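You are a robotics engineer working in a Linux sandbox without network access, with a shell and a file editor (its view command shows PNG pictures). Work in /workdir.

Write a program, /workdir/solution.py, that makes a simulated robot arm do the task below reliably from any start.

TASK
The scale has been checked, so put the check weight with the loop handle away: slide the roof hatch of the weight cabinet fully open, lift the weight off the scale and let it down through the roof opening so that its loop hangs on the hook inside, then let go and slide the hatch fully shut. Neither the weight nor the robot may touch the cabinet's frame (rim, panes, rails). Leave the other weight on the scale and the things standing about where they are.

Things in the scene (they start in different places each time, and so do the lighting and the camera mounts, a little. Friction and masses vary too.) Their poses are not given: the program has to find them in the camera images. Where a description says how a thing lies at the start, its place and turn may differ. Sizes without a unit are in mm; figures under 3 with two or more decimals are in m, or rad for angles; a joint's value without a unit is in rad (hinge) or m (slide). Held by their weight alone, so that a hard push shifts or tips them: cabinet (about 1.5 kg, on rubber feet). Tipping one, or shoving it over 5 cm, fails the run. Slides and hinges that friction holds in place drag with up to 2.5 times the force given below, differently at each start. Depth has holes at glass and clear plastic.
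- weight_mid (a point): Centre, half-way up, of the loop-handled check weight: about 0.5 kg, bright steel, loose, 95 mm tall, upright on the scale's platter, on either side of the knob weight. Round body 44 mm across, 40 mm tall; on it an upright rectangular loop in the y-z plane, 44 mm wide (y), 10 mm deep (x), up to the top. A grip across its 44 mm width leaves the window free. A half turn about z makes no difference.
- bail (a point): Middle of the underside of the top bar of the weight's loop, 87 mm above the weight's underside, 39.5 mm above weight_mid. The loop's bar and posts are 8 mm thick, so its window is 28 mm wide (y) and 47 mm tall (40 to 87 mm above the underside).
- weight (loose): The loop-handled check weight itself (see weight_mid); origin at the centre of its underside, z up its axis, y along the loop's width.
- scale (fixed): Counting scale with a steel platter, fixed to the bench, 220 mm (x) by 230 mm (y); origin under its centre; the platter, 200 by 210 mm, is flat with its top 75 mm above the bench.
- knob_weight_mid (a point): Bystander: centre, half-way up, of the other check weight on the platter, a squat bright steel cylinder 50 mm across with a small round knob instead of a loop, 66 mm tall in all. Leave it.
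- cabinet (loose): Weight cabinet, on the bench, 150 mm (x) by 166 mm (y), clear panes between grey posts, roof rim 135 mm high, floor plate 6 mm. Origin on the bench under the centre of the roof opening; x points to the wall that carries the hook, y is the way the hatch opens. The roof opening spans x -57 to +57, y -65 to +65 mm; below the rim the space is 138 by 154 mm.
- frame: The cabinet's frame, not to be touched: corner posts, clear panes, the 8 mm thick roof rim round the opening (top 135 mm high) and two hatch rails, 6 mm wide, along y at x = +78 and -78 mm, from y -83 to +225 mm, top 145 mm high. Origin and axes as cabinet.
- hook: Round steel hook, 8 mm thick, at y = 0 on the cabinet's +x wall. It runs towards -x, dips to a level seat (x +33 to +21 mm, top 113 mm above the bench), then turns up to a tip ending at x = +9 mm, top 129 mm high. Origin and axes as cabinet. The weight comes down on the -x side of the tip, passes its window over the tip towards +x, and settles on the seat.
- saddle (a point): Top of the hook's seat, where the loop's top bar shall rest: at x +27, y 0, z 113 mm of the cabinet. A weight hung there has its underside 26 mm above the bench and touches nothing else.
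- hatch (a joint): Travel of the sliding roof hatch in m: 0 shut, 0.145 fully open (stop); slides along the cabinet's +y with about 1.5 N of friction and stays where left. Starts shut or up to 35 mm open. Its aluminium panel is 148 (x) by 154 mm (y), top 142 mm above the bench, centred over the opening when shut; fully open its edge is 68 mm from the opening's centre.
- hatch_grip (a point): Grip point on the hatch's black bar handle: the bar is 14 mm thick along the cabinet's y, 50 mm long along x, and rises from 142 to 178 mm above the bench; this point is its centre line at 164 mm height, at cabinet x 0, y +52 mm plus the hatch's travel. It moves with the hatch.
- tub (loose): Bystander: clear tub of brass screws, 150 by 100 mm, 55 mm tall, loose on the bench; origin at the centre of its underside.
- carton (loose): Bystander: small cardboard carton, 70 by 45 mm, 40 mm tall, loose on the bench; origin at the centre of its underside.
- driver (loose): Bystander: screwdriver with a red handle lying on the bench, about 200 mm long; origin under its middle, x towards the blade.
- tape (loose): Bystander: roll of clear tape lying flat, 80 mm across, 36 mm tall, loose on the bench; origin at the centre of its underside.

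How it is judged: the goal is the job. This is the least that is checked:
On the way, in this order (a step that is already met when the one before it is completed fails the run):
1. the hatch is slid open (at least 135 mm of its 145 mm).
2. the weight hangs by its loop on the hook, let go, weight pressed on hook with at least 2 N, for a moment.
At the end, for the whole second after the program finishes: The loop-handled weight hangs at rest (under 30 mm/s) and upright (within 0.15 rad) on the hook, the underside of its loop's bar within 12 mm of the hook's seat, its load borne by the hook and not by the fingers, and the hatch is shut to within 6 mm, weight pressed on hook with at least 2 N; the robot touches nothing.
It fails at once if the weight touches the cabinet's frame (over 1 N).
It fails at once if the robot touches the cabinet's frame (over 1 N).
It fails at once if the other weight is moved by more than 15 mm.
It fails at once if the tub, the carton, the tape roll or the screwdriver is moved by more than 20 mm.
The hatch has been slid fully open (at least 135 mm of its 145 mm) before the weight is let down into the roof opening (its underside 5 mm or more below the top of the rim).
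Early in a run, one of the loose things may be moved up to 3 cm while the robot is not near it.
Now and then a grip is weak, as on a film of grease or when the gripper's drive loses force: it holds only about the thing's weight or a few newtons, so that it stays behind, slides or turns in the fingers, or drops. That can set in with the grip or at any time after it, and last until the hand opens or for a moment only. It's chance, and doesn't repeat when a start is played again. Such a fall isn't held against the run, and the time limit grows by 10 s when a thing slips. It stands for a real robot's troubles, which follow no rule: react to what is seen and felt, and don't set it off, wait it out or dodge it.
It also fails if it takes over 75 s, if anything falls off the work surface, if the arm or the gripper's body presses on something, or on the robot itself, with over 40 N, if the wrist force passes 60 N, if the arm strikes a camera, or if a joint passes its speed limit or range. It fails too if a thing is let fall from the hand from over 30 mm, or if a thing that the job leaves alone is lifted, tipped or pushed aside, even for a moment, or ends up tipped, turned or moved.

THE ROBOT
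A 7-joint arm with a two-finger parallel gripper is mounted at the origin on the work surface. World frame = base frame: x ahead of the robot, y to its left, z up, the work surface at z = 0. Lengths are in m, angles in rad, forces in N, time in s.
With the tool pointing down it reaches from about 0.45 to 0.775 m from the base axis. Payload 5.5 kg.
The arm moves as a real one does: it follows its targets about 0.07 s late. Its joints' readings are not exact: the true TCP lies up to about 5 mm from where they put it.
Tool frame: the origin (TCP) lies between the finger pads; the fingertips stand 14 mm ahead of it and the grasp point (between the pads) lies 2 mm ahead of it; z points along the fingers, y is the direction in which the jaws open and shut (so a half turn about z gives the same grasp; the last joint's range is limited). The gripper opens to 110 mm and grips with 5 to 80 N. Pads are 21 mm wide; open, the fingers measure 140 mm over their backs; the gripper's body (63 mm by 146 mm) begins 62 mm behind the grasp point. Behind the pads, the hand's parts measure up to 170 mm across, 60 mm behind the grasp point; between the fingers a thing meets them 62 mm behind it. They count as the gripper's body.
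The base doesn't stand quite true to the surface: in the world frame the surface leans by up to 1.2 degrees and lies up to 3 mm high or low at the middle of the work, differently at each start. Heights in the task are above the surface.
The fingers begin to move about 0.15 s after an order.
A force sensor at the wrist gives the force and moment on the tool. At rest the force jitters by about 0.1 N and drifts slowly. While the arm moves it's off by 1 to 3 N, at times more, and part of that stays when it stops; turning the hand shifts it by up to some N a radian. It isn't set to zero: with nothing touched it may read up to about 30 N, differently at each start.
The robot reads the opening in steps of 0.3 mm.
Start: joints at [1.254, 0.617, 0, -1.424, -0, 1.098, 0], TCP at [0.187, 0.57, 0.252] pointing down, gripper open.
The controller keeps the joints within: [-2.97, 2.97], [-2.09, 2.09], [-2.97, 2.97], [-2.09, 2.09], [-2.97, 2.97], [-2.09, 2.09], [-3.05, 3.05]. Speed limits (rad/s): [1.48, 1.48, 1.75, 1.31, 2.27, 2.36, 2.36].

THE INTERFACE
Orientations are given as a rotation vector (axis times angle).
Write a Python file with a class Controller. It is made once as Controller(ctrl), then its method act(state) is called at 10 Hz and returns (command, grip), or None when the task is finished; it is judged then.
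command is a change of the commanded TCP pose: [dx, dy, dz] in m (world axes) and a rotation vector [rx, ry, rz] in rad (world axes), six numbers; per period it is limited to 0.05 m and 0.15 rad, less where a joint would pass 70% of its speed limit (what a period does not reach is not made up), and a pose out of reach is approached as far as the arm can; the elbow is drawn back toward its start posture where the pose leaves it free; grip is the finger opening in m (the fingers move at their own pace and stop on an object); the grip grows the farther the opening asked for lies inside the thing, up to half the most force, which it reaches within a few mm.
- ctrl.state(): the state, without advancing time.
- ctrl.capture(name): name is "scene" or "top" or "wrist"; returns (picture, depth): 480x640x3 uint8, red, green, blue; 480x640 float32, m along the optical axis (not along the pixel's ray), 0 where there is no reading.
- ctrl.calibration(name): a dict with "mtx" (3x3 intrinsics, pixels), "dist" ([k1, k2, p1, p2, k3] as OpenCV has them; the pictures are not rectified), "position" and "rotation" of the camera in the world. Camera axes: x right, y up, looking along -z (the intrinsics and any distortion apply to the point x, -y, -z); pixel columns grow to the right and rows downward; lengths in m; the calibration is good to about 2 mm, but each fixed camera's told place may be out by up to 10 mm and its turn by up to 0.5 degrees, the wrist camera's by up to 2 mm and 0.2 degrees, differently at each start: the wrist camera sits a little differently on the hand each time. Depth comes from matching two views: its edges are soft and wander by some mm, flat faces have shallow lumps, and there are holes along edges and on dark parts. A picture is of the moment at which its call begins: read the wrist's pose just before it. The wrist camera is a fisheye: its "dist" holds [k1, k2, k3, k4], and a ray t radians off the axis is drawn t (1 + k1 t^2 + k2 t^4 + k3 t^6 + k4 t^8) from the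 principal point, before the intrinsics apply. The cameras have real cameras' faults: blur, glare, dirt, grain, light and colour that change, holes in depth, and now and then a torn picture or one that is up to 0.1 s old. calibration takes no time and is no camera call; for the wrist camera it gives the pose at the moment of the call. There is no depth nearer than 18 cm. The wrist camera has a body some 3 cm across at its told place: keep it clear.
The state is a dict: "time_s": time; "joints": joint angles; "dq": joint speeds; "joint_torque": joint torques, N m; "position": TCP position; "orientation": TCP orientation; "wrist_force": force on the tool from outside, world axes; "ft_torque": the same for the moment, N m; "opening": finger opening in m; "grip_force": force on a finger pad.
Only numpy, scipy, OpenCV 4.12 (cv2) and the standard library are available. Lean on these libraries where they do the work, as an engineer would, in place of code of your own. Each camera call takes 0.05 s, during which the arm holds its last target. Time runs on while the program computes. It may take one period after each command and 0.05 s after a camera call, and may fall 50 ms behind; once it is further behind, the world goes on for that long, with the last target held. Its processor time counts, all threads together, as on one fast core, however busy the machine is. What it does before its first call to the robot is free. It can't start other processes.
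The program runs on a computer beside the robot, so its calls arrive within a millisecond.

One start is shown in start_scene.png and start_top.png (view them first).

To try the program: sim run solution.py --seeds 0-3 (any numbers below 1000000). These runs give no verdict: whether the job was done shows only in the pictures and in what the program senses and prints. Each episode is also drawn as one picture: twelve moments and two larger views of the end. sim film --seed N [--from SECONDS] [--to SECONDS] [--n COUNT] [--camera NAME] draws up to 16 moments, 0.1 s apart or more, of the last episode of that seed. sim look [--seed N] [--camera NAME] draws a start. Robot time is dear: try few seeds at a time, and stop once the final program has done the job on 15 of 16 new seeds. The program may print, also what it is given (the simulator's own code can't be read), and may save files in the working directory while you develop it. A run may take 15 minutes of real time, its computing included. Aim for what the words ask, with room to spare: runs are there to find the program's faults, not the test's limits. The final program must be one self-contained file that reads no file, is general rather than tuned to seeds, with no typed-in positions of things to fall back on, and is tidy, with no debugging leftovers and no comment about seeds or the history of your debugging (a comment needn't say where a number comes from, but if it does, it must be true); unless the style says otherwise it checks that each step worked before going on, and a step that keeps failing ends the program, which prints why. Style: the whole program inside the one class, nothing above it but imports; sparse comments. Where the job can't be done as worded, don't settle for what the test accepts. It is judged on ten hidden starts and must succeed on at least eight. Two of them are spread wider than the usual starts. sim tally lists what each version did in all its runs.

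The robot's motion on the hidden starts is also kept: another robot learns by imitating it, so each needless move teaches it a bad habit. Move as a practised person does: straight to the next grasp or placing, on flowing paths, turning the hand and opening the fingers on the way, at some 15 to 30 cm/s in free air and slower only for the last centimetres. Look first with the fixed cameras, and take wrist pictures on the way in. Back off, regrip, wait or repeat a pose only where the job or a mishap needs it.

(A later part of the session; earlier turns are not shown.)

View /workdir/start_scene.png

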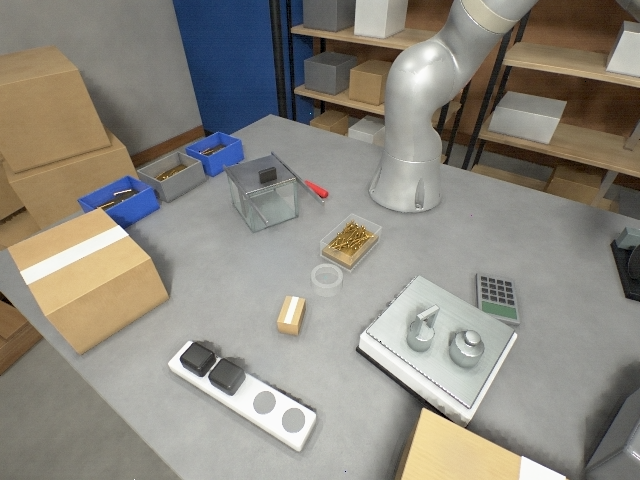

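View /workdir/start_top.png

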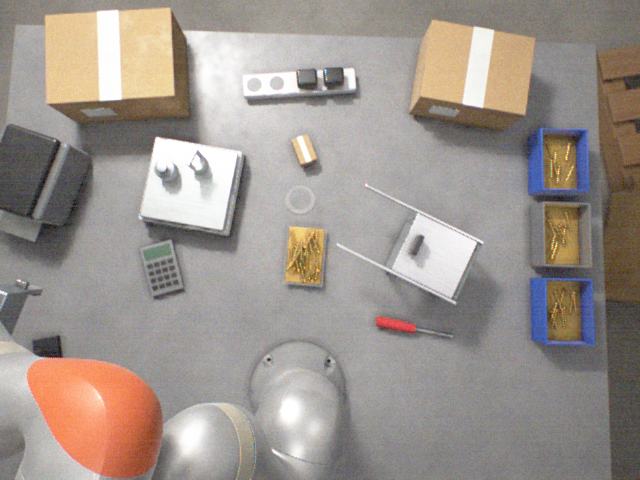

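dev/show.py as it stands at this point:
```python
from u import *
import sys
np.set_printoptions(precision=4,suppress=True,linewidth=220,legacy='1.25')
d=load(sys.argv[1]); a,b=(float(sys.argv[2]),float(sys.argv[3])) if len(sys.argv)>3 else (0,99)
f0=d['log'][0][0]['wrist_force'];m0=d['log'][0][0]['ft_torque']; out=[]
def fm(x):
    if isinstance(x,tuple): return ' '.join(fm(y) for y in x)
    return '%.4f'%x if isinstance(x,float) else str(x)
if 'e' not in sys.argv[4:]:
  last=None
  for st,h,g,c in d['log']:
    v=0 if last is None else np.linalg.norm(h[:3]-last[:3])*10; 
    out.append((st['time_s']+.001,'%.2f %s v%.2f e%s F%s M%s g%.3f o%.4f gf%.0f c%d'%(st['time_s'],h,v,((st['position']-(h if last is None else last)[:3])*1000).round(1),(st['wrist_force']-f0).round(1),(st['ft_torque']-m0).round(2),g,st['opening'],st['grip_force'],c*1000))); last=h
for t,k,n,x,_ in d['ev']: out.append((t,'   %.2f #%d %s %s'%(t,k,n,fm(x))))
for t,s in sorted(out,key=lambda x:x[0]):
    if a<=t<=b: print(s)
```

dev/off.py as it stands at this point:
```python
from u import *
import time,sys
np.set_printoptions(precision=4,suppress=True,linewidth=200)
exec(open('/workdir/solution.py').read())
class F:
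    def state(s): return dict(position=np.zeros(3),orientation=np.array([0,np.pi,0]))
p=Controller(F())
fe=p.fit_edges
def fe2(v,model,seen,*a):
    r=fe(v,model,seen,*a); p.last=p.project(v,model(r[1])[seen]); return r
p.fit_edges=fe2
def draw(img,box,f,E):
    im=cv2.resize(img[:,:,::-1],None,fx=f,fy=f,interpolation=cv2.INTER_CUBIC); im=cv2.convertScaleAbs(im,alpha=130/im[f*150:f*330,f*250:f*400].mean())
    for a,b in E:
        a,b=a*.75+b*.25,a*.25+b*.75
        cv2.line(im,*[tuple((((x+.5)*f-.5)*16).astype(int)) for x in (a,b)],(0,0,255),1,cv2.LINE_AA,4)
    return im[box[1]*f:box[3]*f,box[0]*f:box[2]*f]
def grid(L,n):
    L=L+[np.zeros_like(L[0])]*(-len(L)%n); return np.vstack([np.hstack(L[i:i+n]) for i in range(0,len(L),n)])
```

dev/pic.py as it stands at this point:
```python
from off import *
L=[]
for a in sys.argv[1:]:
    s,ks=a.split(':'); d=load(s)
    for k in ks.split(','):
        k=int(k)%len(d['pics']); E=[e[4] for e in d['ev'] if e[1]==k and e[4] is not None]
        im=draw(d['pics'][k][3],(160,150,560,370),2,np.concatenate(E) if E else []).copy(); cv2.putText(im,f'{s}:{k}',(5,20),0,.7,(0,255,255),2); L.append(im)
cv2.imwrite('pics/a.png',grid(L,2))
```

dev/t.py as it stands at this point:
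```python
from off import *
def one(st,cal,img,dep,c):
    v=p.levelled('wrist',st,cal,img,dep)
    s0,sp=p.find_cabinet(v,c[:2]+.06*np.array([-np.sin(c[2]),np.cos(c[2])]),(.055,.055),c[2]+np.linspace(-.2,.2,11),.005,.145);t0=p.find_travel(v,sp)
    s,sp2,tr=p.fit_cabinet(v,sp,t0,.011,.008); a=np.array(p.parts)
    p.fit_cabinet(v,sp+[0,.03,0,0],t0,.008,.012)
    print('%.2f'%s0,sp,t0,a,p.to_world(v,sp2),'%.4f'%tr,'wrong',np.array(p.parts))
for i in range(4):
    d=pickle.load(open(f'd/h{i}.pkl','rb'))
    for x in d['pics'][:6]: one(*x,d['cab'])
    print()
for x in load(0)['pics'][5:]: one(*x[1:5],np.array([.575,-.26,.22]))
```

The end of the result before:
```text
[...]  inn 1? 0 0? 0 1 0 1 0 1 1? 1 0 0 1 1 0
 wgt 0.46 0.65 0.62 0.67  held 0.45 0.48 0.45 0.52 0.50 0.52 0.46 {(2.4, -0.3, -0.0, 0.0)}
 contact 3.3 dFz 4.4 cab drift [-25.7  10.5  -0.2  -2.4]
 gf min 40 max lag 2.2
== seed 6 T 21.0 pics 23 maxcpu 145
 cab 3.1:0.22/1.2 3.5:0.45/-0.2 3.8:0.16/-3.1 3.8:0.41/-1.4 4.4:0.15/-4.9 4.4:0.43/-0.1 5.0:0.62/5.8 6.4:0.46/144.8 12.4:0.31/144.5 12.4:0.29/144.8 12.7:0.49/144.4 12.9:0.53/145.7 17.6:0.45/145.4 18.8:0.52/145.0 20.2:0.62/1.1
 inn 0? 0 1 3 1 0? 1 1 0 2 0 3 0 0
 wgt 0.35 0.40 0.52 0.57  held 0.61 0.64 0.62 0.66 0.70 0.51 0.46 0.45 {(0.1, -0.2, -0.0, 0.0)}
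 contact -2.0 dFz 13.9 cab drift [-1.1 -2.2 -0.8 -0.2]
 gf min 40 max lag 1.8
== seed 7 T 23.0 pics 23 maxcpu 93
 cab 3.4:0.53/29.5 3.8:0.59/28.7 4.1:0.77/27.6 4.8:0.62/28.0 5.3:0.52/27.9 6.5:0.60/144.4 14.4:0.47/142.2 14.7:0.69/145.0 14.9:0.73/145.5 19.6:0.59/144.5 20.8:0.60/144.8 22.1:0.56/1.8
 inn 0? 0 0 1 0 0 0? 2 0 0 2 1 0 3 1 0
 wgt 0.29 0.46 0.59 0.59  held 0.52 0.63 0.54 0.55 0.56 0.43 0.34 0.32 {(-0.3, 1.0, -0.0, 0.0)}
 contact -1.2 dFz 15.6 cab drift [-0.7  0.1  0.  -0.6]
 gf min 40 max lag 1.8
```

```bash
cd /workdir; python3 dev/show.py 4 2.8 5.1 e;python3 dev/show.py 6 2.8 5.1 e; python3 dev/show.py 5 4 4.3 e; python3 - <<E
import sys; sys.path.insert(0,'dev')
from off import *
for s in (0,1,2,3,5,6,7):
  d=load(s); L=d['log']; i=[k for k,l in enumerate(L) if l[2]==.064][0]; j=[k for k,l in enumerate(L) if l[2]==.034][0]
  def pl(t,xy):
    k=[e[1] for e in d['ev'] if e[2]=='fuse' and e[0]<t][-3:]; o=[]
    for k in k:
        P=d['pics'][k]; p.step=P[5]; v=p.levelled(*P[:5]); o.append(v.base[2]-v.tilt[:2,2]@xy)
    return np.array(o)*1000
  f=[l[0]['wrist_force'][2] for l in L[i-6:i+1]]; zc=L[i][0]['position'][2]*1000+(f[-1]-f[0])/12
  c=pl(L[i][0]['time_s'],L[i][1][:2]); w=pl(L[j][0]['time_s'],L[j][1][:2]); g=L[j][1][2]*1000-w.mean()-75
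  ze=np.mean([e[3][1][2] for e in d['ev'] if e[2]=='fit_cabinet' and e[3][0]>.5])*1000
  print(s,c,w,'grip %.1f'%g,'res plane %.1f'%(zc-c.mean()-26-g),'edge z %.1f'%ze)
E
python3 dev/pic.py 4:2,3,5,6,13 6:3,4,5
```

View /workdir/pics/a.png

```text
   2.95 #1 find_cabinet 0.5849 [ 0.5752 -0.2482  0.      0.36  ]
   2.95 #1 fit_cabinet 0.2769 [ 0.5787 -0.2404  0.0025  0.397 ] 0.0230
   3.30 #2 find_cabinet 0.6805 [ 0.5824 -0.2473  0.      0.4   ]
   3.30 #2 fit_cabinet 0.5971 [ 0.582  -0.2499  0.0016  0.396 ] 0.0331
   3.30 #2 fuse [ 0.582  -0.2499 -0.0004  0.396 ] [ 0.582  -0.2496 -0.0004  0.3963] False
   3.65 #3 find_cabinet 0.5984 [ 0.5747 -0.2455  0.      0.3563]
   3.65 #3 fit_cabinet 0.6108 [ 0.5756 -0.2324  0.0011  0.3913] 0.0159
   3.65 #3 fuse [ 0.5755 -0.2324 -0.0015  0.3913] [ 0.5754 -0.2325 -0.0006  0.3914] False
   3.80 #4 fit_cabinet 0.5921 [ 0.5754 -0.2326  0.      0.3914] 0.0160
   3.80 #4 fuse [ 0.5754 -0.2326 -0.0032  0.3914] [ 0.5753 -0.2326 -0.0011  0.3916] True
   4.35 #5 fit_cabinet 0.5273 [ 0.5749 -0.2315  0.0006  0.3927] 0.0145
   4.35 #5 fuse [ 0.5749 -0.2315 -0.0005  0.3927] [ 0.5751 -0.2321 -0.0007  0.3922] True
   5.00 #6 fit_cabinet 0.2773 [ 0.5748 -0.2317  0.0008  0.3932] 0.0142
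   5.00 #6 find_cabinet 0.3078 [ 0.5729 -0.2429  0.      0.3522]
   5.00 #6 fit_cabinet 0.2859 [ 0.5747 -0.2318  0.0008  0.3913] 0.0143
   3.11 #1 find_cabinet 0.9118 [ 0.617  -0.2388  0.     -0.2   ]
   3.11 #1 fit_cabinet 0.2246 [ 0.6147 -0.229   0.0032 -0.2237] 0.0012
   3.46 #2 find_cabinet 0.8084 [ 0.617  -0.2388  0.     -0.2   ]
   3.46 #2 fit_cabinet 0.4534 [ 0.6164 -0.2276  0.0037 -0.2215] -0.0003
   3.46 #2 fuse [ 0.6164 -0.2276  0.0017 -0.2215] [ 0.6162 -0.2275  0.0018 -0.2211] False
   3.81 #3 fit_cabinet 0.1623 [ 0.6164 -0.2247  0.003  -0.2215] -0.0031
   3.81 #3 find_cabinet 0.6145 [ 0.6162 -0.2325  0.     -0.2211]
   3.81 #3 fit_cabinet 0.4133 [ 0.616  -0.2264  0.0025 -0.2207] -0.0014
   3.81 #3 fuse [ 0.616  -0.2264 -0.0002 -0.2207] [ 0.6156 -0.2263  0.0017 -0.2199] True
   4.36 #4 fit_cabinet 0.1458 [ 0.6154 -0.2233  0.0008 -0.2259] -0.0049
   4.36 #4 find_cabinet 0.3528 [ 0.6133 -0.2257  0.     -0.2599]
   4.36 #4 fit_cabinet 0.4322 [ 0.6143 -0.2277  0.0015 -0.2258] -0.0001
   4.36 #4 fuse [ 0.6142 -0.2277 -0.0035 -0.2258] [ 0.615  -0.2272 -0.0003 -0.2233] True
   5.01 #5 fit_cabinet 0.6215 [ 0.6129 -0.234   0.0017 -0.2268] 0.0058
   5.01 #5 fuse [ 0.6129 -0.234   0.0011 -0.2268] [ 0.6138 -0.2313  0.0006 -0.2255] True
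   4.10 #4 fit_cabinet 0.0815 [ 0.643  -0.124  -0.001  -0.1923] 0.0174
   4.10 #4 find_cabinet 0.2766 [ 0.6477 -0.1157  0.     -0.4043]
   4.10 #4 fit_cabinet 0.0412 [ 0.6531 -0.0894  0.0019 -0.4685] 0.0138
   4.25 #5 fit_cabinet 0.0455 [ 0.6433 -0.1252 -0.0021 -0.1979] 0.0186
   4.25 #5 find_cabinet 0.2756 [ 0.6477 -0.1157  0.     -0.4043]
   4.25 #5 fit_cabinet 0.0939 [ 0.6628 -0.0991  0.0008 -0.4452] 0.0133
0 [-6.5856 -0.6902 -1.0705] [6.3733 4.6365 4.0814] grip 78.9 res plane 2.3 edge z 1.1
1 [-0.3916 -1.0763 -2.5808] [ 0.0469 -2.2838 -1.9737] grip 79.2 res plane -0.2 edge z -1.9
2 [-7.788  -3.888  -5.1877] [4.8099 3.5458 3.3159] grip 78.8 res plane 1.4 edge z -0.7
3 [2.6991 2.4885 1.5173] [-0.1621 -0.0684  0.3543] grip 80.7 res plane -0.6 edge z -1.0
5 [-0.8961 -1.913  -3.1389] [3.9739 2.1398 1.7672] grip 78.7 res plane 2.0 edge z -1.8
6 [-6.1619 -2.259  -3.1453] [ 0.9332 -0.5671 -0.903 ] grip 78.8 res plane 2.2 edge z 0.9
7 [-2.5103 -3.0496 -3.7377] [8.0553 7.2537 6.7715] grip 78.7 res plane 0.3 edge z 0.7
```

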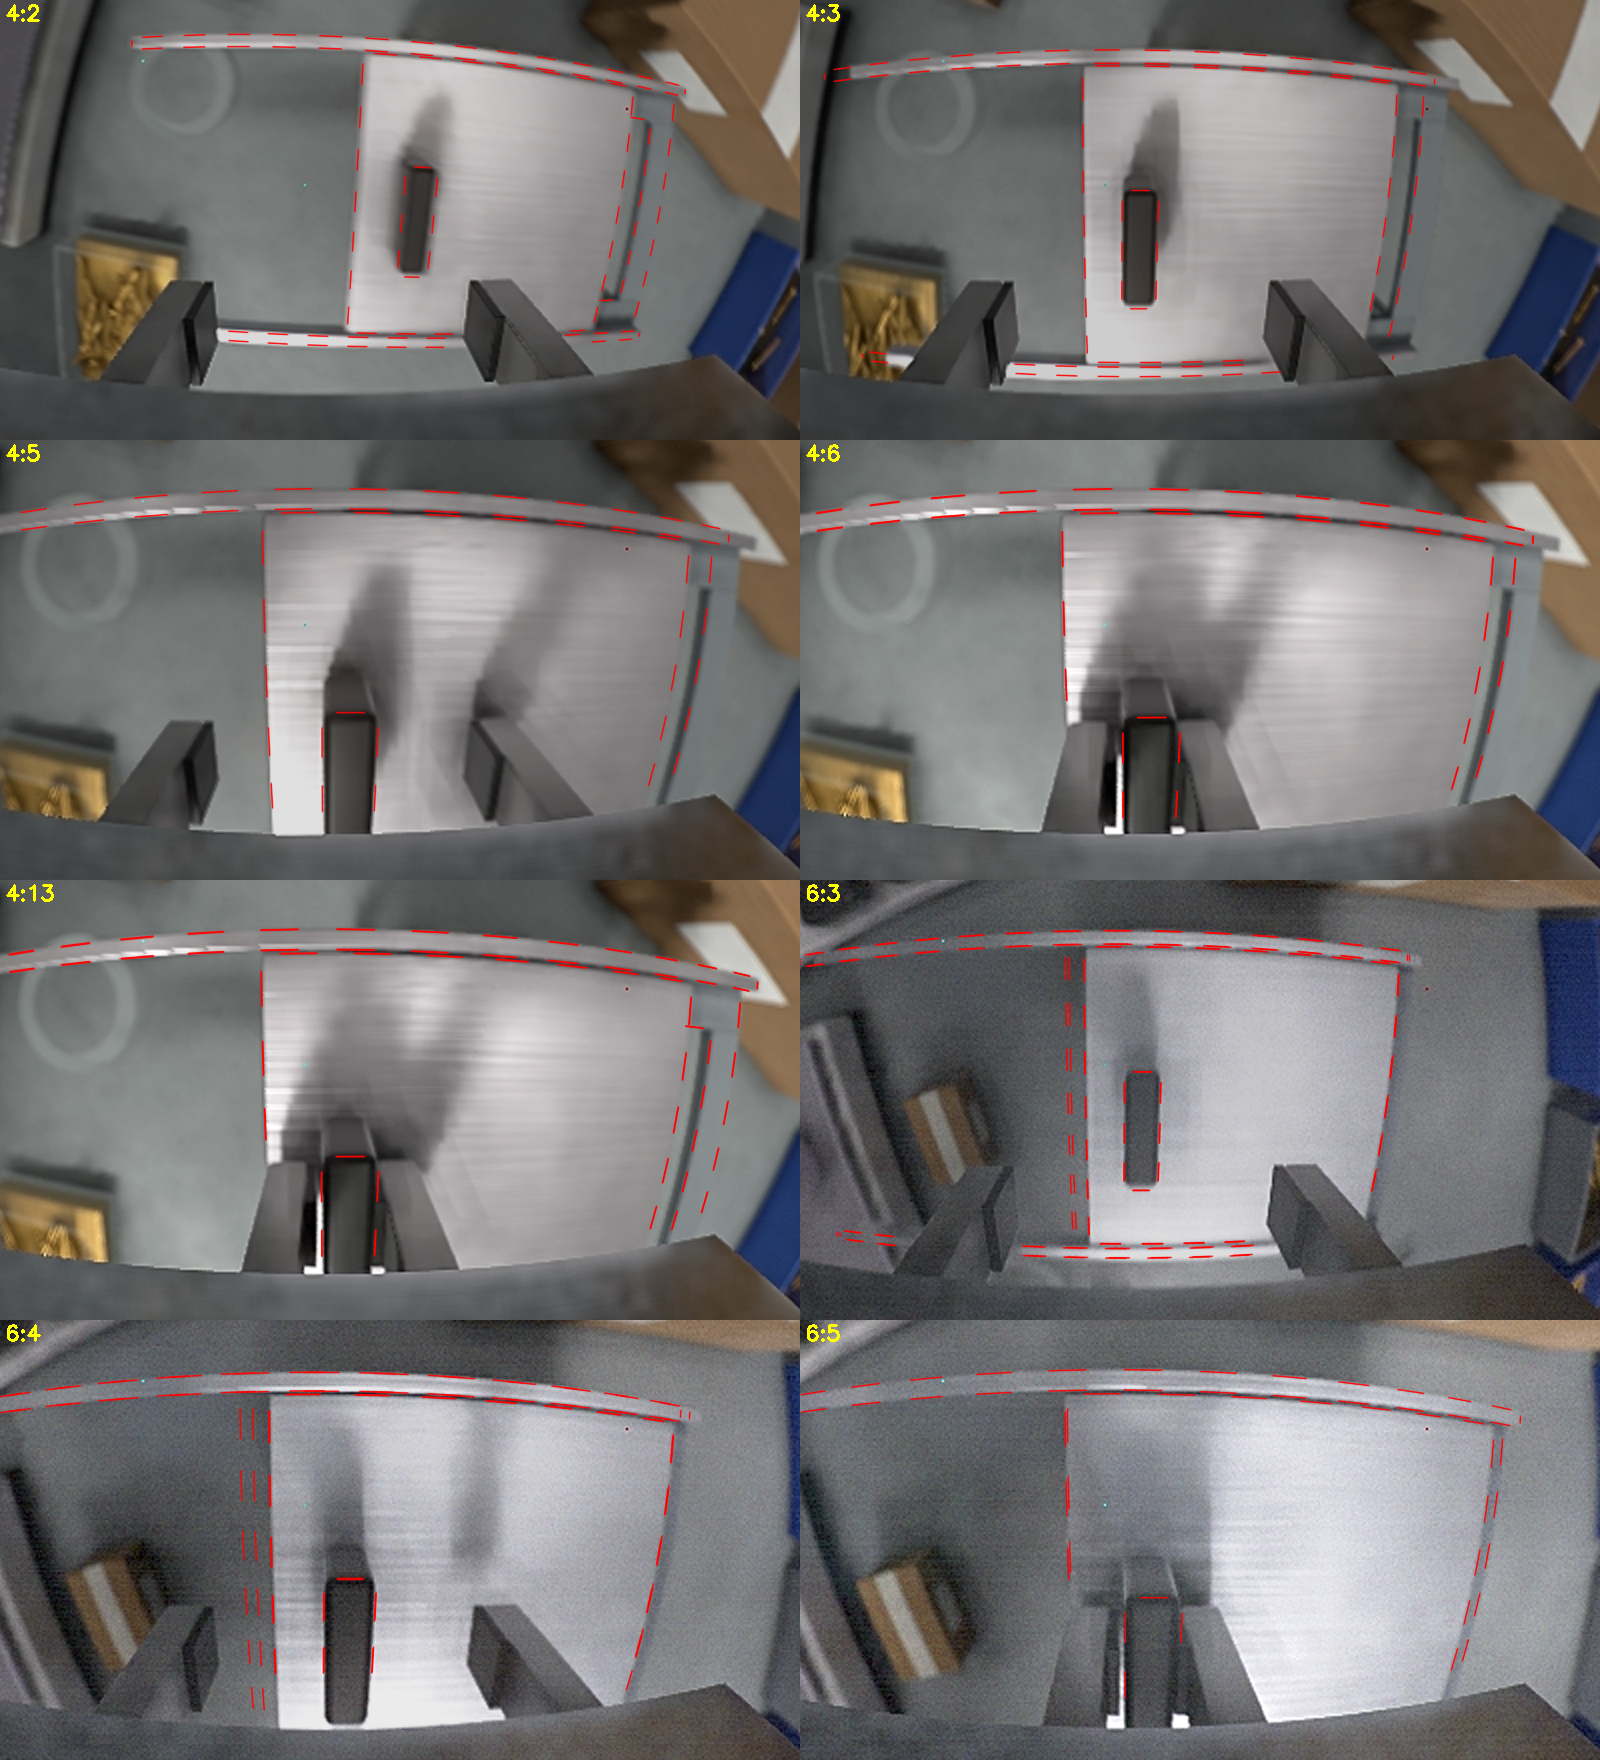

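```bash
cd /workdir; cat > dev/t.py <<'E'
from off import *
truth={0:.0187,1:.014,2:.0242,3:.0224,4:.0328,5:.0172,6:.0068,7:.028}
ims=[]
for s in range(8):
    d=load(s); o=[]
    for k in range(1,5):
        E=[e for e in d['ev'] if e[1]==k and e[2]=='fit_cabinet' and e[3][0]>.2]
        if not E: continue
        _,sp,tr=E[-1][3]; P=d['pics'][k]; p.step=P[5]; v=p.levelled(*P[:5]); R=p.turn(sp[3])
        sp=sp.copy(); sp[:3]+=R[:,1]*(tr-truth[s])
        g=np.dstack(np.meshgrid(np.arange(-100,101),np.arange(-120,260)))/1000
        cut,h=p.roof_cut(v,*np.moveaxis(g@R[:2,:2].T+sp[:2],2,0))
        im=col(np.where(cut!=0,h,np.nan),.1,.15).copy(); im[37,::4]=255; im[345,::4]=255; ims.append(im)
        c=cut[:80,40:160]; hi=(c>0).mean(1); lo=(c<0).mean(1)
        r=cut[310:,175:181].max(1)
        o.append('z%.0f v%.0f: roof %d low %d rail %d'%(v.t[2]*1000,np.linalg.norm(P[5][:2])*1000,np.argmax(hi>.5)-37,79-np.argmax(lo[::-1]>.5)-37,np.argmax(r<=0)-35))
    print(s,o)
cv2.imwrite('pics/a.png',grid(ims,9))
E
cat dev/head.py dev/top.py dev/task.py dev/percep.py > solution.py; python3 dev/t.py
```

View /workdir/pics/a.png

```text
0 ['z405 v28: roof 2 low -6 rail -6', 'z402 v29: roof -1 low -6 rail -35', 'z390 v14: roof 2 low -3 rail -21', 'z354 v0: roof 4 low 1 rail -14']
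1 ['z395 v27: roof 5 low 0 rail -3', 'z385 v14: roof 6 low 1 rail 1', 'z363 v2: roof 7 low 2 rail 2']
2 ['z398 v28: roof 4 low -3 rail -5', 'z398 v23: roof 3 low -2 rail -2', 'z386 v10: roof 4 low 0 rail 2', 'z363 v1: roof 7 low 2 rail 4']
3 ['z405 v28: roof 4 low -2 rail -4', 'z407 v26: roof 5 low -1 rail 0', 'z392 v15: roof 4 low 0 rail 1', 'z353 v1: roof 6 low 1 rail 4']
4 ['z388 v28: roof 6 low -1 rail 0', 'z384 v21: roof 4 low 0 rail 3', 'z365 v3: roof 5 low 0 rail 5', 'z351 v2: roof 5 low 1 rail 5']
5 ['z393 v28: roof 7 low 2 rail 1', 'z392 v26: roof 6 low 1 rail 1', 'z359 v0: roof 6 low 2 rail 3']
6 ['z397 v28: roof 2 low -3 rail -1', 'z392 v19: roof 2 low -2 rail 2', 'z366 v4: roof 3 low -1 rail 4', 'z303 v0: roof -37 low 1 rail -35']
7 ['z395 v28: roof 5 low -1 rail 0', 'z391 v19: roof 5 low 0 rail 4', 'z365 v0: roof 5 low 1 rail 5', 'z292 v0: roof -37 low 3 rail -35']
```

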